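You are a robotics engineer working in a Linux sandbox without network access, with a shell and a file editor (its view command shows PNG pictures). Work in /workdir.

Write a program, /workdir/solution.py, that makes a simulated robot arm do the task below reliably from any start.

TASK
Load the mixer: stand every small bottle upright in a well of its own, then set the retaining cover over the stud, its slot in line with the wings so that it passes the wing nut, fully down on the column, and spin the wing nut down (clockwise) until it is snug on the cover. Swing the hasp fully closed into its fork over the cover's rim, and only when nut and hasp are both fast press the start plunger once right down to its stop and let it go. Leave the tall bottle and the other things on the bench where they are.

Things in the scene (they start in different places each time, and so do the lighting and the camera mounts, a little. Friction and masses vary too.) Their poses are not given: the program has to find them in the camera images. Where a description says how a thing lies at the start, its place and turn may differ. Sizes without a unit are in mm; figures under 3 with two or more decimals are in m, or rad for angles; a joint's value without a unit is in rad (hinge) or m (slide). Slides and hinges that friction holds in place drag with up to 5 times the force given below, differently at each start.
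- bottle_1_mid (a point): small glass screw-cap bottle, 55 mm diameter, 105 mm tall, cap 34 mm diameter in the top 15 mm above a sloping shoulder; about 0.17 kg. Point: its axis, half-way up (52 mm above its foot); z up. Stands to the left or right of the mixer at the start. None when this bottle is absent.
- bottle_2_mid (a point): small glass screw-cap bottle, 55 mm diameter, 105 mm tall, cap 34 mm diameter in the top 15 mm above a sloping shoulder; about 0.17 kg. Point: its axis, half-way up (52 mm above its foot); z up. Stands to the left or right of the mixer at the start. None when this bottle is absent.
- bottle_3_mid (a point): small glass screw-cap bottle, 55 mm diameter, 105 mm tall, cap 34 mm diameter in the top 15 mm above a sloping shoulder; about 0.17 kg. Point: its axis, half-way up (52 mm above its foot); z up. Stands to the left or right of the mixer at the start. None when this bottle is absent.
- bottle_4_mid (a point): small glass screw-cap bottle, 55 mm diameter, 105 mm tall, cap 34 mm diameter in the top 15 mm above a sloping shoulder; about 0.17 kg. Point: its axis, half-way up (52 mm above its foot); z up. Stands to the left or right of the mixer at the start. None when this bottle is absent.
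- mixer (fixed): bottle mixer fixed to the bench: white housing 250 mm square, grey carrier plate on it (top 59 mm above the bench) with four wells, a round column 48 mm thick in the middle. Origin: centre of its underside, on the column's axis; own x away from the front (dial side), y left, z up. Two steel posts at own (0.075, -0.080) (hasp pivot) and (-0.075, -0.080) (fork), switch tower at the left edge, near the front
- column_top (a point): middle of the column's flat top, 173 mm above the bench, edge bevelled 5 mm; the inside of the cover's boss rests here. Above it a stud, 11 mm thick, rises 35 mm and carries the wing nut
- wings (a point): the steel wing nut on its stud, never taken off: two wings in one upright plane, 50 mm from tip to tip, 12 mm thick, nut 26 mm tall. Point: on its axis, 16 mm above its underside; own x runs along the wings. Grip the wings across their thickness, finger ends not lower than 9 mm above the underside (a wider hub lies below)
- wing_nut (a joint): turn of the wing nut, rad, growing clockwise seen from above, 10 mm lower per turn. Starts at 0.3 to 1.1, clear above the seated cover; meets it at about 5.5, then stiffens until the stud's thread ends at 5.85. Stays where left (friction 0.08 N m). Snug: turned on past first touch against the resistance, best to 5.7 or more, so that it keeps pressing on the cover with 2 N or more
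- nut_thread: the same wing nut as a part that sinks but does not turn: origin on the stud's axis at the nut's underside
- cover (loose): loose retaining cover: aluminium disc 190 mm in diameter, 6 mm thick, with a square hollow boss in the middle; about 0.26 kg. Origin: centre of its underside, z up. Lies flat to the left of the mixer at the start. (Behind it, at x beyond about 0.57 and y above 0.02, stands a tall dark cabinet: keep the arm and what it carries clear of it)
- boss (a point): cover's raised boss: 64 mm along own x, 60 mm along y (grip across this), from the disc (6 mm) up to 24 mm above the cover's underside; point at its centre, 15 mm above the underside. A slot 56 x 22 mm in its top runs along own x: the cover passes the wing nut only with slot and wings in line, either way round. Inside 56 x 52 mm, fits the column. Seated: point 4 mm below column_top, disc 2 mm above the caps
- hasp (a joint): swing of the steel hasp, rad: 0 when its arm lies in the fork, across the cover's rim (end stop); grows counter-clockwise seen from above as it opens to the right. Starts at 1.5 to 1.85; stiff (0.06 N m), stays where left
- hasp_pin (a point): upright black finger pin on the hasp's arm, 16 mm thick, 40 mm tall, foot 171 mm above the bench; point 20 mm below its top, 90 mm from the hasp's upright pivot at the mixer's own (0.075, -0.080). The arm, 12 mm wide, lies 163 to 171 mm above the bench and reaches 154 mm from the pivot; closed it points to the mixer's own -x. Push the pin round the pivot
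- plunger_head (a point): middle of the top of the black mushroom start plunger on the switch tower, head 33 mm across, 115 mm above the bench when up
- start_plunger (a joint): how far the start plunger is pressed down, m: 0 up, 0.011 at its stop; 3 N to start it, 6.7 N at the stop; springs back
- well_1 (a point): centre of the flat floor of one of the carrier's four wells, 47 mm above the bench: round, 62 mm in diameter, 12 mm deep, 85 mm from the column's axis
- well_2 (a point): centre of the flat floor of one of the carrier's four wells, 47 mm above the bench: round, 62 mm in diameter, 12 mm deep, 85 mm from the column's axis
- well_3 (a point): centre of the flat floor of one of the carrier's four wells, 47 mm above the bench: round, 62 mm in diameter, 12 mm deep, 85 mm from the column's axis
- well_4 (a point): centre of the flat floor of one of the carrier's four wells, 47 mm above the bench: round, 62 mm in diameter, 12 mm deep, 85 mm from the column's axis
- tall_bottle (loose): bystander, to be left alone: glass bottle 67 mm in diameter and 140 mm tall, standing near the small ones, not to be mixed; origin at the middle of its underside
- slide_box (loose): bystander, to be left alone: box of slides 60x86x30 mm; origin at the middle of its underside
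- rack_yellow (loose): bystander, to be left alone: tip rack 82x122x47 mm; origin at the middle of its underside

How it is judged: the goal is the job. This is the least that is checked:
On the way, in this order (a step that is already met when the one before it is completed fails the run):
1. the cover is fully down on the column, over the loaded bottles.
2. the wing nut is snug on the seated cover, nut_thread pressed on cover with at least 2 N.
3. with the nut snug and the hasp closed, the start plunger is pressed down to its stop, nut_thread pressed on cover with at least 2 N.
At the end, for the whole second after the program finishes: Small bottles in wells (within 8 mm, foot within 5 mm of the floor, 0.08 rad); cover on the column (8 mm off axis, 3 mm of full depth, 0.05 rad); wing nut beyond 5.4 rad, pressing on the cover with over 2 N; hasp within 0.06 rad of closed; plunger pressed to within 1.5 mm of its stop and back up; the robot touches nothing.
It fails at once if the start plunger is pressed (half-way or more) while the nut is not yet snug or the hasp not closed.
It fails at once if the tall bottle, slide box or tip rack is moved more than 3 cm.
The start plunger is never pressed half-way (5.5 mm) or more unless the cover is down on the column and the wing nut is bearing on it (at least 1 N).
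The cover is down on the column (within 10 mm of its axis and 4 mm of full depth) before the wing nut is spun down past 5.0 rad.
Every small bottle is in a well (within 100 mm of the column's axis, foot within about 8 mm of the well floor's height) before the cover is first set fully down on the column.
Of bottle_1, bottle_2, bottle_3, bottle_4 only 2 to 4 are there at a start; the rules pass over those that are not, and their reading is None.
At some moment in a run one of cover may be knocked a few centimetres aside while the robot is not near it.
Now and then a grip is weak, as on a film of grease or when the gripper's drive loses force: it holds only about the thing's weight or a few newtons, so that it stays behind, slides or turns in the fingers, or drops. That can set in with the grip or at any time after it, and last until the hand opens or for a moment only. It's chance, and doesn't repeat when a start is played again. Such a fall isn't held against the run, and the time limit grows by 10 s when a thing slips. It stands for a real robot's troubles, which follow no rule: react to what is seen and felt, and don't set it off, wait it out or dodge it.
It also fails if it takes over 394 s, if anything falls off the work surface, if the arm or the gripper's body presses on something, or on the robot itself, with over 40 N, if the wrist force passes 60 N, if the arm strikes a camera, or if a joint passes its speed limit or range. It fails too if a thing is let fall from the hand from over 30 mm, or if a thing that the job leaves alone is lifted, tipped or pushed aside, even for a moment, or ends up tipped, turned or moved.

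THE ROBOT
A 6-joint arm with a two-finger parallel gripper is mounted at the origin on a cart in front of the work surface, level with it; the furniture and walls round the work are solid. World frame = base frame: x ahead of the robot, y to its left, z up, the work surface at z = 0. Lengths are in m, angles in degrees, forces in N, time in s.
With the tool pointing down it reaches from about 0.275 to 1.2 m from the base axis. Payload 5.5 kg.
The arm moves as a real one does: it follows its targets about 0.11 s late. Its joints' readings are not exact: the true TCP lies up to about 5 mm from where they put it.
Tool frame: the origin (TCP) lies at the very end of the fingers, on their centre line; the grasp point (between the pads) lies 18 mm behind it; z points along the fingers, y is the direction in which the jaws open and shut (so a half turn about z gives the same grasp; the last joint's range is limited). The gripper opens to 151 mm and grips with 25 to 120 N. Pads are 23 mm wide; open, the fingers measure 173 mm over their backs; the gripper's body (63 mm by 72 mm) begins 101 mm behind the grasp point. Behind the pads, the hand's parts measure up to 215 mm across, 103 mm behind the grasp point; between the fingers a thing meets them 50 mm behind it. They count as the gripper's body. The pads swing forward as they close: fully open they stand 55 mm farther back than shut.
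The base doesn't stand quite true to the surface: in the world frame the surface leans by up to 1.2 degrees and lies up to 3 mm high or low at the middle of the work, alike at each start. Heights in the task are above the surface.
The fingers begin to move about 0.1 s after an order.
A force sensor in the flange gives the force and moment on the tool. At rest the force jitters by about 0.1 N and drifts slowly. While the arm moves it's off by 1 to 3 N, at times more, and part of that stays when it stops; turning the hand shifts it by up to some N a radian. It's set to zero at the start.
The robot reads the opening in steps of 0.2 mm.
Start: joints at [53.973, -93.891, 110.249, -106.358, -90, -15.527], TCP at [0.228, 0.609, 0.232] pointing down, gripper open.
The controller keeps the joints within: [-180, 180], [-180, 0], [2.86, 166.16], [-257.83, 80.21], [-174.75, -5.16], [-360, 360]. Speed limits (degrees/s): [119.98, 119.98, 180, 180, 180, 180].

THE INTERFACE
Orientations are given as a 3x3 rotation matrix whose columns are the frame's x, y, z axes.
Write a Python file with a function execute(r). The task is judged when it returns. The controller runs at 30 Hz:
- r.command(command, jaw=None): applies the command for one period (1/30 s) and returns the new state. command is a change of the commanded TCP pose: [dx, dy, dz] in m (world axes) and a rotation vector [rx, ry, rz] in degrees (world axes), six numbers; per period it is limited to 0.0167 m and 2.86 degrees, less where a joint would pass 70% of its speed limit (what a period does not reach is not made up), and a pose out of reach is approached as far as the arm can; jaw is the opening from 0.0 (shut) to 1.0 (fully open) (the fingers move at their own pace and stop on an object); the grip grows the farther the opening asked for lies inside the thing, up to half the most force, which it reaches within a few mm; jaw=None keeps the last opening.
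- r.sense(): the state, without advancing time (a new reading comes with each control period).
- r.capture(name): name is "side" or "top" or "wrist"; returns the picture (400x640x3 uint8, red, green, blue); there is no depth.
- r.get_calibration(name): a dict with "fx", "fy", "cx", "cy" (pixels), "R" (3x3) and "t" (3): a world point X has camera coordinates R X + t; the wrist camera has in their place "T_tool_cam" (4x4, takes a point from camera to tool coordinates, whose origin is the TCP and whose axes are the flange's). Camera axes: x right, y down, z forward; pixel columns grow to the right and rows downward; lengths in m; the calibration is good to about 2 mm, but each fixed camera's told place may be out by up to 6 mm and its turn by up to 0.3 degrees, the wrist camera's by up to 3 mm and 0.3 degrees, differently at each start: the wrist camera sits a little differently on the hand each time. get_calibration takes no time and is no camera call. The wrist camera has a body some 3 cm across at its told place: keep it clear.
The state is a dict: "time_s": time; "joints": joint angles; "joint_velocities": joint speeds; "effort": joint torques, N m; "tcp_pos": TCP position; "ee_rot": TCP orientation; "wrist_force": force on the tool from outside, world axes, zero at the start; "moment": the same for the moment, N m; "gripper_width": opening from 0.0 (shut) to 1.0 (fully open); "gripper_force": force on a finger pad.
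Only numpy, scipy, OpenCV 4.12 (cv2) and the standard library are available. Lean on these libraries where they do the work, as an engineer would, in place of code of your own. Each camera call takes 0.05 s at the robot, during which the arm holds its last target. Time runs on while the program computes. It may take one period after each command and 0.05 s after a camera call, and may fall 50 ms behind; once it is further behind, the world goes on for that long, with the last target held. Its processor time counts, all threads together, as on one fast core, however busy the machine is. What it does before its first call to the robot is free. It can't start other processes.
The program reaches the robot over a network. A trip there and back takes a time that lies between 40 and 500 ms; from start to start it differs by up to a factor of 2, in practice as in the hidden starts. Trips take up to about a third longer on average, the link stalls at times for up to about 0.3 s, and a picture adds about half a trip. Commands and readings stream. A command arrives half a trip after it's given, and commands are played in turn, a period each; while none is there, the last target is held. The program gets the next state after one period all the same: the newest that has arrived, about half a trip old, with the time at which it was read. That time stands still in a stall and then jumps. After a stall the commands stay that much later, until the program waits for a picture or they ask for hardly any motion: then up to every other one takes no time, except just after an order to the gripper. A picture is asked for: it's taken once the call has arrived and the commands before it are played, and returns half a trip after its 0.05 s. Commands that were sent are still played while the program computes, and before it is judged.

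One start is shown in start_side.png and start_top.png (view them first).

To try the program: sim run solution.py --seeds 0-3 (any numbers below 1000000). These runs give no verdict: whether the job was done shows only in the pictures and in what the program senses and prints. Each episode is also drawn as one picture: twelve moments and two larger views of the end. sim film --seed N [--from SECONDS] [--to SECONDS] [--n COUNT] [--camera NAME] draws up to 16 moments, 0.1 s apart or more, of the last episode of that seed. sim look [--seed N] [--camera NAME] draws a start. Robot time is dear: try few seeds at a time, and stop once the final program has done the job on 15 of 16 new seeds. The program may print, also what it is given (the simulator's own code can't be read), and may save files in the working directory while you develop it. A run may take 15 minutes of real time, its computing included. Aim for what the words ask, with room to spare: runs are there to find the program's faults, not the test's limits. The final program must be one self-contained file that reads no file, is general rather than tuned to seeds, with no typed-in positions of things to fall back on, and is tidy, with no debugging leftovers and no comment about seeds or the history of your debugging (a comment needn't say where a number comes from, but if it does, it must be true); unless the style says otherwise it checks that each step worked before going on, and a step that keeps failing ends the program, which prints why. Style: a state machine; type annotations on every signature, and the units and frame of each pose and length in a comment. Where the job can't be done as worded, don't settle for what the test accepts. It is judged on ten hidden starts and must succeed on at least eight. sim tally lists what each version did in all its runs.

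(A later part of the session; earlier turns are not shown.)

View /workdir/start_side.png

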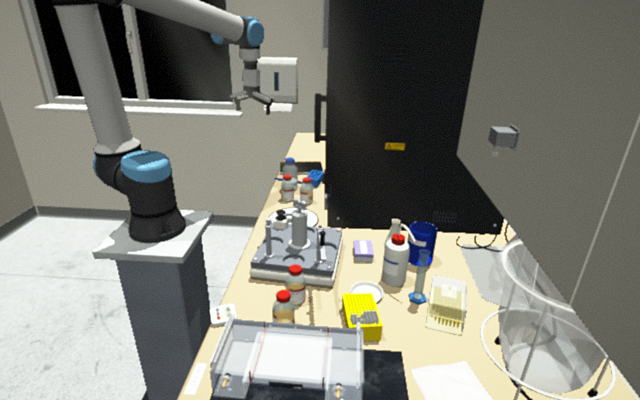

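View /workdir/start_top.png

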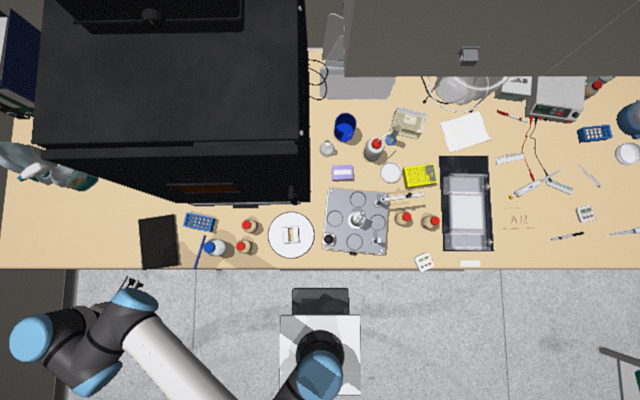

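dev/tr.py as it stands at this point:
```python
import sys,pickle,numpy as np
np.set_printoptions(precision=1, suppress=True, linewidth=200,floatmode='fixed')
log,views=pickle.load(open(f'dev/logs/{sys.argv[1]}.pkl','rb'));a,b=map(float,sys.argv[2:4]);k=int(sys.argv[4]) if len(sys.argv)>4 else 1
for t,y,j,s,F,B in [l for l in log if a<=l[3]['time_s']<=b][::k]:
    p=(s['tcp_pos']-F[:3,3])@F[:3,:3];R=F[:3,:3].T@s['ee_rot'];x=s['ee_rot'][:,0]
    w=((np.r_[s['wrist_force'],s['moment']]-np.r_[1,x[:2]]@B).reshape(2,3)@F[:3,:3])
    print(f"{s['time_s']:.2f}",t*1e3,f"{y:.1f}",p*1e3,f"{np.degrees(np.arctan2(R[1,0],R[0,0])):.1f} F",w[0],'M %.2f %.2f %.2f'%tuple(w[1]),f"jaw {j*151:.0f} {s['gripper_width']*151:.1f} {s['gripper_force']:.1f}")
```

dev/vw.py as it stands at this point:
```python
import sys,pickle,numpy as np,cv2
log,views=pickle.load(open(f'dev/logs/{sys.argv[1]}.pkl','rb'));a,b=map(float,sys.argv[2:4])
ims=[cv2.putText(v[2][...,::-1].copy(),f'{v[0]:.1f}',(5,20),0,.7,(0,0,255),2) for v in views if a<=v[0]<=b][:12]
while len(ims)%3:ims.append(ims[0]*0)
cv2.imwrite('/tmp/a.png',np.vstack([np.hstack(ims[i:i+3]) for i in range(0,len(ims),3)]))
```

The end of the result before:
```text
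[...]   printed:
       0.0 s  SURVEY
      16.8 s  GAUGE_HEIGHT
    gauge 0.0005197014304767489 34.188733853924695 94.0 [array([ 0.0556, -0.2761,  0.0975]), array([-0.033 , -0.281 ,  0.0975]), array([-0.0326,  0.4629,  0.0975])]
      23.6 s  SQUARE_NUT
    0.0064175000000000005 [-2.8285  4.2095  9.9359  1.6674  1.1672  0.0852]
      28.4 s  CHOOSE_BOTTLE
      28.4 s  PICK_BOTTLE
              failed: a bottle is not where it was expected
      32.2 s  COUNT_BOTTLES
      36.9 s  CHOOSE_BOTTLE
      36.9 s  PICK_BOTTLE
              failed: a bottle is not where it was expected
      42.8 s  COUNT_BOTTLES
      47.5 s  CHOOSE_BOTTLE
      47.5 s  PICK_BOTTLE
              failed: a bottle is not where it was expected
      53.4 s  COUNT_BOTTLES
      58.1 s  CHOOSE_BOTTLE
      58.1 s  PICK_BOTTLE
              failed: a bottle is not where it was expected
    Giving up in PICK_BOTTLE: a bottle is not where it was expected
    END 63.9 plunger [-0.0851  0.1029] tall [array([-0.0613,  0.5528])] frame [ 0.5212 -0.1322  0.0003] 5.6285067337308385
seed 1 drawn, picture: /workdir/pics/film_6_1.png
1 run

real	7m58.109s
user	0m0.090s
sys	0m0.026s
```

```bash
cd /workdir; python3 dev/tr.py 0 61.5 75 5; echo; python3 dev/tr.py 0 190 206 10;echo; python3 dev/tr.py 0 211 224 10; echo; python3 dev/tr.py 0 229 240 10; python3 dev/vw.py 1 28 37; cp /tmp/a.png /tmp/b.png; python3 dev/vw.py 0 133 250
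```

View /tmp/a.png

View /tmp/b.png

```text
61.53 [-71.3 358.2  90.7] -175.0 [-71.4 358.2  90.8] -175.0 F [-0.4 -0.0  0.2] M 0.04 -0.02 0.00 jaw 56 56.0 0.0
61.71 [-71.3 358.2  90.7] -175.0 [-71.3 358.2  90.7] -175.0 F [-0.3  0.0  0.2] M 0.05 -0.02 -0.00 jaw 38 56.0 0.0
61.87 [-71.3 358.2  90.7] -175.0 [-71.3 358.2  90.7] -175.0 F [-0.4  0.1  0.2] M 0.05 -0.03 -0.01 jaw 38 56.0 0.0
62.02 [-71.3 358.2  90.7] -175.0 [-71.3 358.2  90.7] -175.0 F [-0.2  0.1  0.2] M 0.05 -0.01 -0.00 jaw 38 38.5 0.0
62.19 [-71.3 358.2  90.7] -175.0 [-71.3 358.2  90.7] -175.0 F [-0.3  0.3  0.2] M 0.05 -0.01 0.01 jaw 37 38.1 0.0
62.37 [-71.3 358.2  90.7] -175.0 [-71.3 358.2  90.7] -175.0 F [-0.2  0.1  0.3] M 0.05 -0.01 0.01 jaw 33 38.1 0.0
62.53 [-71.3 358.2  91.1] -175.0 [-71.3 358.2  90.7] -175.0 F [-0.4  0.2  0.2] M 0.04 -0.01 0.00 jaw 29 36.7 0.0
62.70 [-71.3 358.2  91.2] -175.0 [-71.3 358.3  90.9] -175.0 F [-0.4  0.8  2.3] M 0.30 0.06 -0.01 jaw 22 32.8 6.8
62.87 [-71.3 358.2  91.2] -175.0 [-71.1 358.3  91.4] -175.0 F [-3.4  1.6 12.0] M 0.45 1.07 -0.02 jaw 22 29.4 51.5
63.02 [-71.3 358.2  94.9] -175.0 [-71.0 358.3  91.6] -175.0 F [-1.7  0.3  6.7] M -0.02 0.57 -0.01 jaw 22 28.8 61.0
63.20 [-71.3 358.2 107.6] -175.0 [-71.2 358.3  91.8] -175.0 F [-0.3 -0.0 -1.5] M -0.01 0.01 0.00 jaw 22 28.8 61.2
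63.37 [-71.3 358.2 129.2] -175.0 [-71.7 358.2  97.3] -175.0 F [ 0.1 -0.1 -2.4] M 0.05 -0.03 0.01 jaw 22 28.8 61.2
63.53 [-71.3 358.2 150.8] -175.0 [-71.6 358.2 112.2] -175.0 F [-0.8  0.2 -1.9] M 0.05 -0.03 0.00 jaw 22 28.8 61.2
63.70 [-71.3 358.2 163.5] -175.0 [-71.4 358.2 134.6] -175.0 F [ 0.3 -0.1 -1.7] M 0.04 -0.02 0.01 jaw 22 28.8 61.2
63.87 [-71.3 358.2 167.2] -174.8 [-71.3 358.3 154.1] -175.0 F [-0.0 -0.2 -2.4] M 0.05 -0.05 0.00 jaw 22 27.4 65.0
64.04 [-71.3 358.2 167.2] -171.1 [-71.3 358.3 165.1] -175.0 F [-0.2  0.4 -0.6] M 0.05 -0.02 0.00 jaw 22 27.4 65.0
64.20 [-74.2 356.6 167.2] -162.9 [-71.3 358.2 167.1] -174.1 F [-0.2 -0.0 -1.4] M 0.05 -0.03 0.01 jaw 22 27.4 65.0
64.37 [-87.4 335.8 167.2] -152.7 [-71.6 358.2 167.1] -169.3 F [-0.2 -0.1 -0.9] M 0.07 -0.10 0.00 jaw 22 27.4 65.0
64.53 [-88.0 309.3 167.2] -142.1 [-78.7 351.9 167.0] -160.2 F [-0.3  2.0 -0.4] M 0.32 -0.07 -0.01 jaw 22 27.4 65.0
64.70 [-88.0 282.7 167.2] -131.5 [-87.4 329.3 167.1] -150.1 F [ 0.4  0.8 -0.8] M 0.08 0.08 0.00 jaw 22 27.4 65.0
64.88 [-88.0 256.1 167.2] -121.0 [-88.1 301.6 167.1] -139.1 F [ 0.2  0.7 -1.1] M 0.06 -0.04 -0.00 jaw 22 27.4 65.0
65.03 [-88.0 229.5 167.2] -110.4 [-88.1 277.7 167.1] -129.5 F [-0.5  0.6 -1.4] M 0.05 -0.04 0.00 jaw 22 27.4 65.0
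65.20 [-80.1 204.9 167.2] -100.6 [-88.1 249.8 167.1] -118.4 F [ 0.3 -0.5 -1.2] M 0.05 -0.04 0.00 jaw 22 27.4 65.0
65.37 [-61.7 185.6 167.2] -92.9 [-87.3 223.3 167.1] -107.9 F [-0.6  0.3 -1.4] M -0.02 0.20 0.01 jaw 22 27.4 65.0
65.53 [-44.9 165.2 167.2] -84.8 [-75.6 200.5 167.1] -98.8 F [ 0.6 -0.1  0.1] M 0.02 0.05 0.02 jaw 22 27.4 65.0
65.57 [-30.1 143.1 167.2] -78.1 [-72.1 196.5 167.1] -97.3 F [ 0.0 -0.1 -0.1] M 0.01 0.00 -0.00 jaw 22 27.4 65.0
65.87 [-15.1 121.1 167.2] -82.9 [-45.7 166.2 167.1] -85.3 F [ 1.0 -0.3 -0.9] M -0.09 -0.16 -0.01 jaw 22 27.4 65.0
66.04 [  2.7 101.4 167.2] -91.6 [-35.4 151.0 167.1] -79.6 F [ 0.0 -0.1 -1.6] M 0.08 -0.01 0.00 jaw 22 27.4 65.0
66.20 [ 21.3  89.0 167.2] -103.5 [-21.4 130.2 167.1] -81.0 F [-1.4 -0.5 -1.7] M 0.04 0.00 0.01 jaw 22 27.4 65.0
66.37 [ 39.1  82.3 167.2] -115.4 [ -4.9 109.5 167.1] -87.7 F [-0.4  1.0 -2.2] M 0.01 0.02 0.00 jaw 22 27.4 65.0
66.52 [ 53.6  70.2 167.2] -127.4 [ 11.8  94.3 167.1] -97.4 F [-0.3 -0.9 -1.7] M -0.14 -0.05 0.01 jaw 22 27.4 65.0
66.70 [ 66.7  57.3 167.2] -139.3 [ 31.8  85.6 167.1] -110.5 F [ 0.7 -0.5 -0.1] M 0.12 -0.06 0.00 jaw 22 27.4 65.0
66.87 [ 78.9  43.2 167.2] -151.3 [ 47.7  75.4 167.1] -122.4 F [ 0.1  1.7 -1.1] M 0.08 -0.07 0.01 jaw 22 27.4 65.0
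67.03 [ 83.9  25.2 167.2] -163.3 [ 61.2  62.7 167.1] -134.4 F [ 0.5 -0.1 -1.0] M 0.06 -0.03 0.01 jaw 22 27.4 65.0
67.20 [ 84.1   9.8 167.2] -173.4 [ 74.0  49.3 167.1] -146.4 F [-0.5  0.6 -0.7] M 0.06 -0.07 0.01 jaw 22 27.4 65.0
67.37 [ 84.6   1.6 167.2] -178.9 [ 82.5  32.9 167.1] -158.3 F [ 0.5  1.2 -1.1] M 0.07 -0.16 0.00 jaw 22 27.4 65.0
67.53 [ 85.0   0.0 167.2] -180.0 [ 83.9  15.6 167.0] -169.5 F [ 0.2 -0.5 -1.7] M -0.07 -0.05 -0.00 jaw 22 27.4 65.0
67.70 [ 85.0   0.0 167.2] -180.0 [ 84.2   4.5 167.0] -176.9 F [-0.5 -0.7 -1.2] M -0.06 -0.01 0.00 jaw 22 27.4 65.0
67.86 [ 85.0   0.0 167.2] -180.0 [ 84.8   0.4 167.0] -179.7 F [ 0.0  0.5 -1.3] M -0.03 -0.04 0.00 jaw 22 27.4 65.0
68.03 [ 85.0   0.0 167.2] -180.0 [ 84.9   0.1 167.0] -180.0 F [-0.3  0.0 -1.4] M 0.03 -0.01 0.01 jaw 22 27.4 65.0
68.51 [ 85.0   0.0 166.0] -180.0 [ 84.9   0.1 167.0] 180.0 F [-0.2  0.2 -1.3] M 0.02 -0.02 -0.00 jaw 22 27.4 65.0
68.67 [ 85.0   0.0 161.8] -180.0 [ 84.9   0.1 166.6] -180.0 F [-0.1 -0.0 -1.0] M 0.04 -0.00 0.01 jaw 22 27.4 65.0
68.83 [ 85.0   0.0 156.6] -180.0 [ 84.9   0.0 164.2] -180.0 F [-0.5  0.4 -1.3] M 0.03 -0.01 -0.00 jaw 22 27.4 65.0
69.01 [ 85.0   0.0 153.6] -180.0 [ 84.9   0.1 159.0] -180.0 F [-0.3  0.2 -1.3] M 0.03 -0.03 -0.00 jaw 22 27.4 65.0
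69.17 [ 85.0   0.0 153.2] -180.0 [ 84.8   0.1 154.7] 180.0 F [-0.0 -0.3 -1.1] M 0.02 -0.03 -0.01 jaw 22 27.4 65.0
69.33 [ 85.0   0.0 153.2] -180.0 [ 84.8   0.1 153.1] 180.0 F [-0.2 -0.0 -1.4] M 0.02 -0.01 -0.00 jaw 22 27.4 65.0
69.51 [ 85.0   0.0 153.2] -180.0 [ 84.9   0.1 153.0] 180.0 F [-0.2  0.1 -1.2] M 0.03 -0.01 0.01 jaw 22 27.4 65.0
69.68 [ 85.0   0.0 152.8] -180.0 [ 84.9   0.1 153.0] 180.0 F [-0.2  0.1 -1.3] M 0.02 -0.02 0.01 jaw 22 27.4 65.0
69.84 [ 85.0   0.0 152.4] -180.0 [ 84.9   0.1 152.9] 180.0 F [-0.0  0.1 -1.3] M 0.03 -0.02 -0.01 jaw 22 27.4 65.0
70.01 [ 85.0   0.0 152.1] -180.0 [ 84.9   0.1 152.4] 180.0 F [ 0.0  0.3 -1.2] M 0.02 -0.01 0.01 jaw 22 27.4 65.0
70.17 [ 85.0   0.0 151.6] -180.0 [ 84.9   0.1 152.1] -180.0 F [-0.2  0.4 -1.2] M 0.02 -0.02 0.00 jaw 22 27.4 65.0
70.34 [ 85.0   0.0 151.3] -180.0 [ 84.9   0.1 151.7] 180.0 F [-0.3 -0.0 -1.1] M 0.02 -0.01 0.00 jaw 22 27.4 65.0
70.48 [ 85.0   0.0 150.9] -180.0 [ 84.9   0.1 151.4] 180.0 F [-0.0  0.7 -1.0] M 0.03 -0.01 0.01 jaw 22 27.4 65.0
70.67 [ 85.0   0.0 150.5] -180.0 [ 84.9   0.1 150.9] 180.0 F [ 0.2  0.1 -1.1] M 0.01 -0.01 0.00 jaw 22 27.4 65.0
70.85 [ 85.0   0.0 150.1] -180.0 [ 84.9   0.1 150.6] 180.0 F [-0.1 -0.1 -1.2] M 0.02 -0.01 0.01 jaw 22 27.4 65.0
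71.00 [ 85.0   0.0 149.8] -180.0 [ 84.9   0.1 150.2] 180.0 F [-0.3 -0.1 -1.2] M 0.03 -0.03 -0.00 jaw 22 27.4 65.0
71.17 [ 85.0   0.0 149.3] -180.0 [ 84.9   0.1 149.8] 180.0 F [ 0.0 -0.1 -1.3] M -0.00 -0.04 0.00 jaw 22 27.4 65.0
71.33 [ 85.0   0.0 149.0] -180.0 [ 84.9   0.0 149.5] 180.0 F [-0.1 -0.0 -1.0] M -0.07 -0.05 0.00 jaw 22 27.4 65.0
71.51 [ 85.0   0.0 148.6] -180.0 [ 84.9   0.0 149.1] 180.0 F [ 0.1 -0.2 -0.8] M -0.14 -0.10 0.01 jaw 22 27.4 65.0
71.67 [ 85.0   0.0 148.3] -180.0 [ 84.9  -0.0 148.7] 180.0 F [ 0.2 -0.5 -0.7] M -0.21 -0.12 0.02 jaw 22 27.4 65.0
71.84 [ 85.0   0.0 147.9] -180.0 [ 85.0  -0.0 148.4] 180.0 F [ 0.4 -0.7 -0.7] M -0.28 -0.16 0.01 jaw 22 27.4 65.1
72.00 [ 85.0   0.0 147.6] -180.0 [ 85.0  -0.1 148.1] 180.0 F [ 0.4 -0.9 -0.6] M -0.35 -0.20 0.01 jaw 22 27.4 65.1
72.17 [ 85.0   0.0 147.3] -180.0 [ 85.0  -0.1 147.8] 180.0 F [ 0.4 -0.8 -0.3] M -0.41 -0.23 -0.01 jaw 22 27.4 65.1
72.34 [ 85.0   0.0 147.0] -180.0 [ 85.0  -0.1 147.5] 180.0 F [ 0.8 -0.9 -0.6] M -0.39 -0.25 0.01 jaw 22 27.4 65.0
72.51 [ 85.0   0.0 146.7] -180.0 [ 85.0  -0.1 147.2] 180.0 F [ 0.6 -0.9 -0.7] M -0.44 -0.26 0.00 jaw 22 27.4 64.9
72.68 [ 85.0   0.0 146.4] -180.0 [ 85.0  -0.1 146.8] 180.0 F [ 0.5 -1.1 -0.9] M -0.52 -0.27 -0.00 jaw 22 27.4 64.9
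72.84 [ 85.0   0.0 146.1] -180.0 [ 85.0  -0.1 146.5] 180.0 F [ 0.6 -1.3 -0.8] M -0.53 -0.28 0.00 jaw 22 27.4 64.9
73.00 [ 85.0   0.0 145.7] -180.0 [ 85.0  -0.1 146.2] 180.0 F [ 0.6 -1.1 -1.2] M -0.52 -0.29 -0.00 jaw 22 27.4 64.9
73.17 [ 85.0   0.0 145.4] -180.0 [ 85.0  -0.1 145.9] 180.0 F [ 0.5 -1.0 -0.9] M -0.52 -0.29 -0.00 jaw 22 27.4 64.9
73.34 [ 85.0   0.0 145.1] -180.0 [ 85.0  -0.1 145.6] 180.0 F [ 0.4 -1.2 -1.0] M -0.52 -0.28 -0.01 jaw 22 27.4 64.9
73.51 [ 85.0   0.0 144.8] -180.0 [ 85.0  -0.1 145.3] 180.0 F [ 0.6 -1.1 -0.8] M -0.51 -0.28 -0.00 jaw 22 27.4 64.9
73.67 [ 85.0   0.0 144.5] -180.0 [ 85.0  -0.1 144.9] 180.0 F [ 0.4 -1.0 -0.9] M -0.51 -0.29 0.00 jaw 22 27.4 64.9
73.85 [ 85.0   0.0 144.1] -180.0 [ 85.0  -0.1 144.6] 180.0 F [ 0.4 -0.9 -0.9] M -0.51 -0.29 -0.00 jaw 22 27.4 64.9
74.01 [ 85.0   0.0 143.8] -180.0 [ 85.0  -0.1 144.3] 180.0 F [ 0.4 -1.2 -0.8] M -0.50 -0.28 -0.00 jaw 22 27.4 64.9
74.16 [ 85.0   0.0 143.5] -180.0 [ 85.0  -0.1 144.0] 180.0 F [ 0.4 -1.1 -0.8] M -0.50 -0.30 -0.01 jaw 22 27.4 64.9
74.34 [ 85.0   0.0 143.2] -180.0 [ 85.0  -0.1 143.6] 180.0 F [ 0.4 -1.2 -0.8] M -0.52 -0.27 -0.00 jaw 22 27.4 64.9
74.38 [ 85.0   0.0 143.0] -180.0 [ 85.0  -0.1 143.6] 180.0 F [ 0.3 -1.4 -0.8] M -0.52 -0.29 -0.00 jaw 22 27.4 64.9
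74.67 [ 85.0   0.0 142.8] -180.0 [ 85.0  -0.1 143.2] 180.0 F [ 0.3 -1.1 -0.5] M -0.50 -0.28 -0.01 jaw 22 27.4 64.9
74.82 [ 85.0   0.0 142.4] -180.0 [ 85.0  -0.1 142.9] 180.0 F [ 0.3 -1.0 -0.7] M -0.51 -0.28 -0.00 jaw 22 27.4 64.9

190.01 [  0.0   0.0 221.5] -55.2 [  0.1  -0.0 248.5] -55.2 F [0.1 0.9 0.4] M 0.06 -0.02 -0.00 jaw 36 36.1 0.0
190.32 [  0.0   0.0 201.2] -55.2 [  0.1  -0.0 233.2] -55.2 F [0.3 0.1 0.5] M 0.05 -0.01 0.00 jaw 36 36.1 0.0
190.68 [  0.0   0.0 198.2] -55.2 [ -0.1   0.0 207.0] -55.2 F [ 0.5  0.6 -0.6] M 0.06 -0.00 0.01 jaw 36 36.1 0.0
191.01 [  0.0   0.0 198.2] -55.2 [ -0.1   0.0 198.3] -55.2 F [-0.2  0.4 -0.1] M 0.04 -0.00 0.01 jaw 36 36.1 0.0
191.34 [  0.0   0.0 198.2] -55.2 [ -0.0   0.0 198.2] -55.2 F [-0.2  0.4  0.3] M 0.05 -0.01 0.00 jaw 16 35.4 0.0
191.67 [  0.0   0.0 198.2] -55.2 [ -0.0   0.0 198.2] -55.2 F [-0.1  0.5  0.1] M 0.05 -0.02 0.01 jaw 14 15.9 0.0
191.99 [  0.0   0.0 198.4] -55.2 [ -0.0   0.0 198.2] -55.2 F [0.0 0.5 0.3] M 0.04 -0.02 0.00 jaw 0 13.7 0.0
192.34 [  0.0   0.0 198.4] -55.2 [  0.2  -0.0 199.0] -55.2 F [-5.4  3.4 11.0] M 1.23 2.01 0.08 jaw 0 6.4 62.1
192.68 [ -0.1   0.1 197.9] -65.2 [  0.2  -0.0 198.9] -57.5 F [-6.2  3.5 13.1] M 1.36 2.40 0.09 jaw 0 6.4 62.2
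193.01 [ -0.2   0.1 197.7] -75.2 [  0.1  -0.0 198.6] -67.4 F [-5.7  2.9 12.9] M 1.10 2.14 0.09 jaw 0 6.4 62.2
193.34 [ -0.3   0.2 197.4] -85.2 [  0.1  -0.0 198.3] -77.4 F [-4.9  2.7 12.4] M 0.89 1.92 0.10 jaw 0 6.4 62.2
193.68 [ -0.4   0.2 197.1] -95.2 [  0.0   0.0 198.0] -87.4 F [-4.5  2.1 11.3] M 0.69 1.75 0.10 jaw 0 6.4 62.1
194.00 [ -0.4   0.2 196.8] -105.2 [ -0.1   0.0 197.8] -97.1 F [-4.0  1.6 11.4] M 0.53 1.66 0.08 jaw 0 6.4 62.1
194.33 [ -0.5   0.3 196.6] -115.2 [ -0.1   0.0 197.5] -107.1 F [-3.6  1.2 11.1] M 0.44 1.60 0.09 jaw 0 6.4 62.1
194.66 [ -0.6   0.3 196.3] -125.2 [ -0.2   0.0 197.3] -115.8 F [-4.3  1.3 11.0] M 0.40 1.54 0.08 jaw 0 6.4 62.1
195.00 [ -0.6   0.3 196.0] -135.2 [ -0.2   0.0 197.1] -122.6 F [-4.0  1.0 11.3] M 0.41 1.51 0.09 jaw 0 6.4 62.1
195.34 [ -0.7   0.3 195.7] -145.2 [ -0.3   0.1 196.8] -132.9 F [-3.3  0.8 10.4] M 0.43 1.41 0.09 jaw 0 6.4 62.0
195.68 [ -0.7   0.3 195.4] -155.2 [ -0.3   0.1 196.5] -142.9 F [-3.2  0.7 10.9] M 0.50 1.36 0.08 jaw 0 6.4 62.0
196.01 [ -0.8   0.4 195.2] -165.2 [ -0.4   0.1 196.2] -152.9 F [-3.1  1.7 10.6] M 0.56 1.27 0.09 jaw 0 6.4 62.0
196.33 [ -0.8   0.4 194.9] -175.2 [ -0.4   0.2 196.0] -162.6 F [-2.6  2.4 10.6] M 0.66 1.16 0.08 jaw 0 6.4 62.0
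196.66 [ -0.9   0.4 194.6] -185.2 [ -0.4   0.2 195.7] -172.4 F [-2.7  1.3 10.6] M 0.74 1.01 0.09 jaw 0 6.4 62.0
197.01 [ -0.9   0.5 194.3] -195.2 [ -0.4   0.3 195.4] 177.1 F [-1.5  2.2 10.0] M 0.81 0.81 0.09 jaw 0 6.4 61.9
197.32 [ -1.0   0.5 194.1] -205.2 [ -0.5   0.3 195.1] 167.6 F [-2.2  2.3  9.6] M 0.88 0.66 0.09 jaw 0 6.4 61.9
197.67 [ -1.0   0.5 193.8] -215.2 [ -0.5   0.4 194.9] 157.4 F [-0.9  2.1  9.7] M 0.96 0.43 0.08 jaw 0 6.4 61.9
198.01 [ -1.0   0.6 193.5] -225.2 [ -0.5   0.5 194.6] 147.1 F [-1.2  3.4  8.9] M 1.03 0.23 0.07 jaw 0 6.4 61.8
198.33 [ -1.0   0.6 193.2] -235.2 [ -0.4   0.5 194.3] 137.4 F [-0.5  2.7  8.6] M 1.10 0.02 0.08 jaw 0 6.4 61.8
198.68 [ -1.0   0.7 192.9] -245.2 [ -0.4   0.6 194.0] 127.1 F [0.1 2.6 8.3] M 1.10 -0.22 0.08 jaw 0 6.4 61.7
199.01 [ -1.0   0.7 192.7] -255.2 [ -0.4   0.6 193.8] 117.1 F [0.6 3.5 8.4] M 1.01 -0.40 0.08 jaw 0 6.4 61.7
199.33 [ -1.0   0.8 192.4] -265.2 [ -0.4   0.6 193.5] 107.4 F [1.2 2.8 8.2] M 0.94 -0.58 0.08 jaw 0 6.2 61.7
199.67 [ -1.0   0.8 192.1] -275.2 [ -0.3   0.7 193.2] 97.4 F [1.5 2.5 7.4] M 0.82 -0.76 0.07 jaw 0 6.2 61.7
199.99 [ -1.0   0.9 191.8] -285.2 [ -0.3   0.7 193.0] 87.6 F [2.5 2.2 7.4] M 0.72 -0.91 0.07 jaw 0 6.2 61.8
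200.32 [ -0.9   0.9 191.6] -295.2 [ -0.2   0.7 192.7] 77.6 F [2.2 2.4 5.9] M 0.58 -1.02 0.09 jaw 0 6.2 61.8
200.68 [ -0.9   0.9 191.3] -305.2 [ -0.2   0.7 192.4] 67.1 F [2.4 1.7 6.0] M 0.41 -1.12 0.08 jaw 0 6.2 61.8
201.00 [ -0.8   0.9 191.2] -307.9 [ -0.1   0.7 192.1] 57.4 F [2.9 0.8 6.1] M 0.24 -1.19 0.07 jaw 0 6.2 61.8
201.33 [ -0.8   1.0 191.1] -310.5 [ -0.1   0.7 192.0] 52.8 F [2.3 1.3 5.9] M 0.14 -1.10 0.07 jaw 0 6.2 61.8
201.67 [ -0.8   1.0 191.1] -313.2 [ -0.1   0.7 191.9] 50.2 F [2.3 0.9 6.3] M 0.07 -0.96 0.07 jaw 0 6.2 61.8
201.98 [ -0.7   1.0 191.0] -315.9 [ -0.1   0.7 191.8] 47.6 F [2.1 0.2 6.7] M -0.01 -0.87 0.08 jaw 0 6.2 61.9
202.34 [ -0.7   1.0 190.9] -318.5 [ -0.0   0.7 191.8] 44.8 F [1.3 0.6 8.0] M -0.02 -0.63 0.09 jaw 0 6.2 61.9
202.66 [ -0.7   1.0 190.8] -321.2 [ -0.0   0.7 191.8] 42.2 F [0.9 0.2 8.3] M 0.01 -0.38 0.15 jaw 0 6.2 62.0
203.00 [ -0.7   1.0 190.8] -323.9 [  0.0   0.7 191.7] 39.5 F [0.1 0.5 8.9] M 0.00 -0.11 0.20 jaw 0 6.2 62.1
203.35 [ -0.7   1.0 190.7] -326.5 [  0.0   0.7 191.7] 36.7 F [-0.1  0.1 10.1] M 0.01 0.08 0.24 jaw 0 6.2 62.3
203.67 [ -0.7   1.0 190.6] -329.2 [  0.1   0.7 191.7] 34.2 F [-0.4  0.4 10.6] M 0.02 0.24 0.30 jaw 0 6.2 62.4
204.01 [ -0.7   1.0 190.6] -330.3 [  0.1   0.6 191.7] 31.4 F [-0.9  0.4 11.4] M 0.02 0.39 0.32 jaw 0 6.2 62.5
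204.34 [ -0.7   1.0 190.6] -330.3 [  0.1   0.6 191.6] 29.8 F [-1.4  0.4 11.9] M 0.01 0.43 0.39 jaw 0 6.2 62.6
204.68 [ -0.7   1.0 190.6] -330.3 [  0.1   0.6 191.6] 29.8 F [-1.3  0.4 12.0] M 0.02 0.43 0.42 jaw 0 6.2 62.6
204.79 [ -0.7   1.0 190.6] -330.3 [  0.1   0.6 191.6] 29.8 F [-1.1  0.5 11.7] M 0.02 0.43 0.39 jaw 36 6.2 62.6
205.33 [ -0.7   1.0 190.6] -330.3 [ -0.5   1.0 190.7] 29.7 F [-0.4  0.6  0.2] M 0.02 0.04 0.01 jaw 36 19.3 0.0
205.66 [ -0.7   1.0 206.6] -330.3 [ -0.7   1.0 190.6] 29.7 F [-0.3  0.6  0.2] M 0.04 0.01 0.02 jaw 36 36.1 0.0
206.00 [ -0.7   1.0 247.7] -330.3 [ -1.0   1.2 197.8] 29.7 F [-0.5  0.6 -0.8] M 0.03 -0.00 -0.00 jaw 36 36.1 0.0

211.03 [  96.8 -167.3  250.0] -76.0 [  96.0 -166.1  250.0] -78.0 F [0.1 0.0 0.8] M 0.01 -0.04 0.01 jaw 32 32.1 0.0
211.67 [  96.8 -167.3  250.0] -76.0 [  96.8 -167.3  250.0] -76.0 F [0.0 0.7 0.3] M 0.05 -0.01 0.00 jaw 32 32.1 0.0
212.00 [  97.4 -167.2  250.0] -75.6 [  96.9 -167.2  250.0] -75.9 F [-0.1  0.8  0.0] M 0.06 -0.00 0.00 jaw 32 32.1 0.0
212.33 [  97.5 -167.1  244.3] -75.5 [  97.5 -167.1  249.9] -75.5 F [-0.2  0.7  0.8] M 0.05 -0.02 0.01 jaw 32 32.1 0.0
212.66 [  97.5 -167.1  221.1] -75.5 [  97.6 -167.2  240.4] -75.5 F [-0.1  0.4  1.4] M 0.04 -0.01 -0.01 jaw 32 32.1 0.0
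213.00 [  97.5 -167.1  196.1] -75.5 [  97.5 -167.1  214.7] -75.5 F [-0.4  0.7  0.8] M 0.03 -0.02 0.01 jaw 32 32.1 0.0
213.32 [  97.4 -167.2  187.0] -75.6 [  97.3 -167.0  194.5] -75.5 F [0.2 0.3 0.8] M 0.05 -0.00 0.00 jaw 32 32.1 0.0
213.67 [  89.3 -168.9  187.0] -80.9 [  97.3 -167.1  187.1] -75.6 F [0.1 0.7 0.4] M 0.05 -0.05 -0.01 jaw 32 32.1 0.0
213.99 [  72.9 -170.0  187.0] -91.3 [  89.9 -168.7  187.0] -80.5 F [ 0.7  0.3 -0.8] M 0.04 -0.06 0.01 jaw 32 32.1 0.0
214.32 [  56.5 -168.1  187.0] -101.9 [  74.5 -169.9  187.0] -90.5 F [ 2.9  0.8 -1.1] M 0.14 -1.13 0.00 jaw 32 32.1 1.5
214.67 [  40.6 -163.2  187.0] -112.4 [  57.2 -168.1  187.1] -101.6 F [ 2.9  0.1 -1.9] M -0.05 -1.14 -0.01 jaw 32 32.1 1.5
215.00 [  26.0 -155.5  187.0] -123.0 [  41.4 -163.4  187.1] -112.1 F [ 3.9 -0.7 -0.5] M -0.31 -1.09 0.00 jaw 32 32.1 1.5
215.33 [  13.0 -145.2  187.0] -133.6 [  26.7 -155.9  187.2] -122.7 F [ 2.8 -1.6 -0.2] M -0.66 -0.93 -0.01 jaw 32 32.1 1.5
215.67 [   2.1 -132.7  187.0] -144.1 [  13.6 -145.8  187.2] -133.2 F [ 2.8 -2.1  0.7] M -0.87 -0.77 -0.01 jaw 32 32.1 1.5
216.00 [  -6.3 -118.5  187.0] -154.7 [   2.6 -133.5  187.3] -143.8 F [ 1.3 -3.1  1.4] M -1.24 -0.38 -0.00 jaw 32 32.1 1.6
216.33 [ -12.0 -103.0  187.0] -165.2 [  -6.0 -119.4  187.3] -154.4 F [-0.5 -4.2  0.6] M -1.65 0.33 -0.05 jaw 32 32.1 1.8
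216.67 [-14.7 -87.0 187.0] -175.5 [ -11.8 -104.0  187.3] -164.9 F [-2.7 -3.9  1.8] M -1.58 0.64 -0.04 jaw 32 32.1 1.8
217.00 [-15.0 -80.0 187.0] -180.0 [-14.6 -88.0 187.3] -175.2 F [-3.1 -3.4  2.6] M -1.38 0.79 -0.03 jaw 32 32.1 1.7
217.31 [-15.0 -80.0 187.0] -180.0 [-15.0 -80.7 187.3] -179.8 F [-2.9 -3.3  3.5] M -1.27 0.92 -0.04 jaw 32 32.1 1.7
217.65 [-15.0 -80.0 187.0] -180.0 [-15.0 -80.4 187.3] 180.0 F [-2.6 -3.4  3.2] M -1.29 0.89 -0.03 jaw 32 32.1 1.6
217.98 [-15.0 -79.3 187.0] -180.0 [-15.0 -80.1 187.3] 180.0 F [-2.4 -3.4  2.6] M -1.28 0.85 -0.01 jaw 32 32.1 1.6
218.33 [-15.0 -78.7 187.0] -180.0 [-15.0 -79.5 187.2] 180.0 F [-2.5 -3.4  2.2] M -1.29 0.92 -0.03 jaw 32 32.1 1.7
218.68 [-15.0 -78.0 187.0] -180.0 [-15.1 -78.9 187.2] 180.0 F [-2.7 -3.4  2.0] M -1.27 1.00 -0.03 jaw 32 32.1 1.7
218.97 [-15.0 -77.4 187.0] -180.0 [-15.1 -78.3 187.2] 180.0 F [-3.3 -3.7  1.9] M -1.30 1.12 -0.03 jaw 32 32.1 1.7
219.34 [-15.0 -76.8 187.0] -180.0 [-15.1 -77.6 187.1] 180.0 F [-3.6 -3.8  2.0] M -1.33 1.23 -0.03 jaw 32 32.1 1.7
219.67 [-15.0 -76.1 187.0] -180.0 [-15.1 -77.0 187.1] 180.0 F [-2.9 -3.2  1.6] M -1.30 1.14 -0.04 jaw 32 32.1 1.7
219.99 [-15.0 -75.4 187.0] -180.0 [-15.2 -76.3 187.1] 180.0 F [-3.0 -3.4  1.4] M -1.25 1.14 -0.05 jaw 32 32.1 1.7
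220.33 [-15.0 -74.7 187.0] -180.0 [-15.2 -75.6 187.1] 180.0 F [-3.4 -3.2  1.2] M -1.26 1.21 -0.05 jaw 32 32.1 1.6
220.67 [-15.0 -74.1 187.0] -180.0 [-15.2 -74.9 187.1] 180.0 F [-3.2 -3.3  1.3] M -1.26 1.24 -0.03 jaw 32 32.1 1.6
220.99 [-15.0 -73.7 187.0] -180.0 [-15.2 -74.3 187.0] 180.0 F [-3.3 -3.3  1.4] M -1.26 1.24 -0.05 jaw 32 32.1 1.6
221.33 [-15.0 -72.9 187.0] -180.0 [-15.2 -73.7 187.0] 180.0 F [-3.3 -3.4  1.1] M -1.23 1.19 -0.03 jaw 32 32.1 1.6
221.67 [-15.0 -72.2 187.0] -180.0 [-15.2 -73.0 187.0] 180.0 F [-3.6 -3.2  1.2] M -1.21 1.18 -0.03 jaw 32 32.1 1.6
222.00 [-15.0 -71.5 187.0] -180.0 [-15.2 -72.3 187.0] 180.0 F [-3.7 -3.3  1.1] M -1.22 1.19 -0.03 jaw 32 32.1 1.6
222.33 [-15.0 -70.8 187.0] -180.0 [-15.2 -71.6 187.0] 180.0 F [-3.2 -3.3  1.1] M -1.19 1.16 -0.05 jaw 32 32.1 1.6
222.67 [-15.0 -70.0 187.0] -180.0 [-15.2 -71.0 187.0] 180.0 F [-3.6 -5.2  0.7] M -1.97 1.26 -0.05 jaw 32 32.1 2.6
222.99 [-15.0 -69.7 187.0] -180.0 [-15.2 -70.7 187.1] 180.0 F [-3.2 -8.9 -0.7] M -3.39 1.17 -0.03 jaw 32 32.1 4.5
223.32 [-15.0 -69.6 187.0] -180.0 [-15.2 -70.6 187.1] 180.0 F [ -3.3 -10.7  -1.4] M -3.99 1.11 -0.03 jaw 32 32.1 5.3
223.67 [-15.0 -69.6 187.0] -180.0 [-15.2 -70.6 187.1] 180.0 F [ -3.3 -11.1  -1.7] M -4.25 1.10 -0.04 jaw 32 32.1 5.6
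223.98 [-15.0 -69.6 187.0] -180.0 [-15.2 -70.6 187.1] 180.0 F [ -3.0 -11.6  -1.8] M -4.36 1.10 -0.04 jaw 32 32.1 5.7

229.03 [-84.9 103.1 156.4] -50.5 [-84.7 103.1 206.0] -50.5 F [-0.0  1.1 -0.3] M 0.04 -0.01 -0.00 jaw 0 0.0 0.0
229.36 [-84.9 103.1 120.8] -50.5 [-84.8 103.1 156.7] -50.5 F [ 0.6 -0.0 -0.0] M 0.05 -0.02 -0.01 jaw 0 0.0 0.0
229.69 [-84.9 103.1 117.0] -50.5 [-85.0 103.2 121.2] -50.6 F [-0.3  0.7 -0.0] M 0.04 -0.02 0.00 jaw 0 0.0 0.0
230.03 [-84.9 103.1 117.0] -50.5 [-84.9 103.1 117.0] -50.6 F [-0.0  0.3  0.6] M 0.05 -0.03 -0.00 jaw 0 0.0 0.0
230.36 [-84.9 103.1 116.4] -50.5 [-84.9 103.1 117.0] -50.6 F [-0.0  0.6  0.7] M 0.04 -0.02 -0.01 jaw 0 0.0 0.0
230.68 [-84.9 103.1 115.8] -50.5 [-84.9 103.1 116.4] -50.6 F [-0.1  0.3  0.4] M 0.04 -0.01 -0.01 jaw 0 -0.0 0.0
231.03 [-84.9 103.1 115.2] -50.5 [-84.9 103.1 115.7] -50.5 F [-0.1  0.6  0.7] M 0.05 -0.02 -0.01 jaw 0 0.0 0.0
231.36 [-84.9 103.1 114.7] -50.5 [-84.8 103.1 115.2] -50.5 F [-1.1  0.9  3.2] M 0.23 0.48 0.00 jaw 0 0.0 1.3
231.68 [-84.9 103.1 114.2] -50.5 [-84.8 103.1 114.7] -50.5 F [-1.6  1.1  3.6] M 0.25 0.53 0.01 jaw 0 0.0 1.4
232.02 [-84.9 103.1 113.8] -50.5 [-84.8 103.1 114.3] -50.5 F [-1.4  1.1  3.7] M 0.28 0.55 0.00 jaw 0 0.0 1.5
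232.36 [-84.9 103.1 113.3] -50.5 [-84.8 103.1 113.8] -50.5 F [-1.4  1.1  3.8] M 0.29 0.59 -0.00 jaw 0 0.0 1.6
232.69 [-84.9 103.1 112.8] -50.5 [-84.8 103.1 113.3] -50.5 F [-1.5  1.3  4.0] M 0.31 0.62 0.01 jaw 0 0.0 1.7
233.03 [-84.9 103.1 112.3] -50.5 [-84.8 103.1 112.8] -50.5 F [-1.7  1.4  4.2] M 0.32 0.65 0.00 jaw 0 0.0 1.7
233.36 [-84.9 103.1 111.8] -50.5 [-84.8 103.1 112.3] -50.5 F [-1.4  1.2  4.2] M 0.36 0.68 0.01 jaw 0 0.0 1.8
233.69 [-84.9 103.1 111.4] -50.5 [-84.8 103.1 111.9] -50.5 F [-1.5  1.3  4.1] M 0.37 0.71 0.02 jaw 0 0.0 1.9
234.03 [-84.9 103.1 110.9] -50.5 [-84.8 103.1 111.4] -50.5 F [-1.6  1.2  4.4] M 0.38 0.75 -0.01 jaw 0 0.0 2.0
234.32 [-84.9 103.1 110.5] -50.5 [-84.8 103.1 111.0] -50.5 F [-1.9  1.5  4.6] M 0.38 0.77 0.00 jaw 0 0.0 2.0
234.69 [-84.9 103.1 110.1] -50.5 [-84.8 103.1 110.6] -50.5 F [-1.9  1.6  5.0] M 0.42 0.83 -0.00 jaw 0 0.0 2.1
235.03 [-84.9 103.1 109.6] -50.5 [-84.8 103.1 110.1] -50.5 F [-2.0  1.6  4.7] M 0.43 0.84 0.00 jaw 0 0.0 2.2
235.34 [-84.9 103.1 109.2] -50.5 [-84.8 103.1 109.7] -50.5 F [-2.1  1.7  4.8] M 0.45 0.88 0.01 jaw 0 0.0 2.3
235.69 [-84.9 103.1 108.8] -50.5 [-84.8 103.1 109.3] -50.5 F [-2.5  1.6  5.2] M 0.47 0.93 0.01 jaw 0 0.0 2.3
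236.03 [-84.9 103.1 108.3] -50.5 [-84.8 103.1 108.9] -50.5 F [-2.5  1.7  5.3] M 0.48 0.95 0.00 jaw 0 0.0 2.4
236.37 [-84.9 103.1 107.9] -50.5 [-84.8 103.1 108.4] -50.5 F [-2.6  1.6  5.4] M 0.49 0.98 0.00 jaw 0 0.0 2.5
236.68 [-84.9 103.1 107.5] -50.5 [-84.8 103.1 108.0] -50.5 F [-2.7  1.7  5.6] M 0.51 1.00 0.01 jaw 0 0.0 2.6
237.02 [-84.9 103.1 107.1] -50.5 [-84.8 103.1 107.6] -50.5 F [-2.8  1.9  5.8] M 0.53 1.04 0.02 jaw 0 0.0 2.6
237.35 [-84.9 103.1 106.7] -50.5 [-84.8 103.1 107.2] -50.5 F [-2.6  2.0  6.1] M 0.55 1.08 -0.00 jaw 0 0.0 2.7
237.69 [-84.9 103.1 106.3] -50.5 [-84.8 103.1 106.8] -50.5 F [-2.6  1.9  6.3] M 0.56 1.09 0.01 jaw 0 0.0 2.8
238.02 [-84.9 103.1 105.9] -50.5 [-84.8 103.1 106.4] -50.5 F [-2.8  2.0  6.5] M 0.58 1.12 -0.01 jaw 0 0.0 2.8
238.36 [-84.9 103.1 105.5] -50.5 [-84.8 103.1 106.0] -50.5 F [-2.9  1.9  6.5] M 0.59 1.14 0.01 jaw 0 0.0 2.9
238.69 [-84.9 103.1 105.1] -50.5 [-84.8 103.1 105.6] -50.5 F [-2.9  2.1  6.9] M 0.61 1.17 0.02 jaw 0 0.0 3.0
239.01 [-84.9 103.1 104.7] -50.5 [-84.8 103.1 105.2] -50.5 F [-3.2  2.0  6.9] M 0.62 1.21 0.02 jaw 0 0.0 3.0
239.37 [-84.9 103.1 104.3] -50.5 [-84.8 103.1 104.8] -50.5 F [-2.9  2.3  7.0] M 0.64 1.23 0.01 jaw 0 0.0 3.1
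239.70 [-84.9 103.1 103.9] -50.5 [-84.8 103.1 104.5] -50.5 F [-3.7  2.3  8.5] M 0.75 1.53 0.01 jaw 0 0.0 3.9
```

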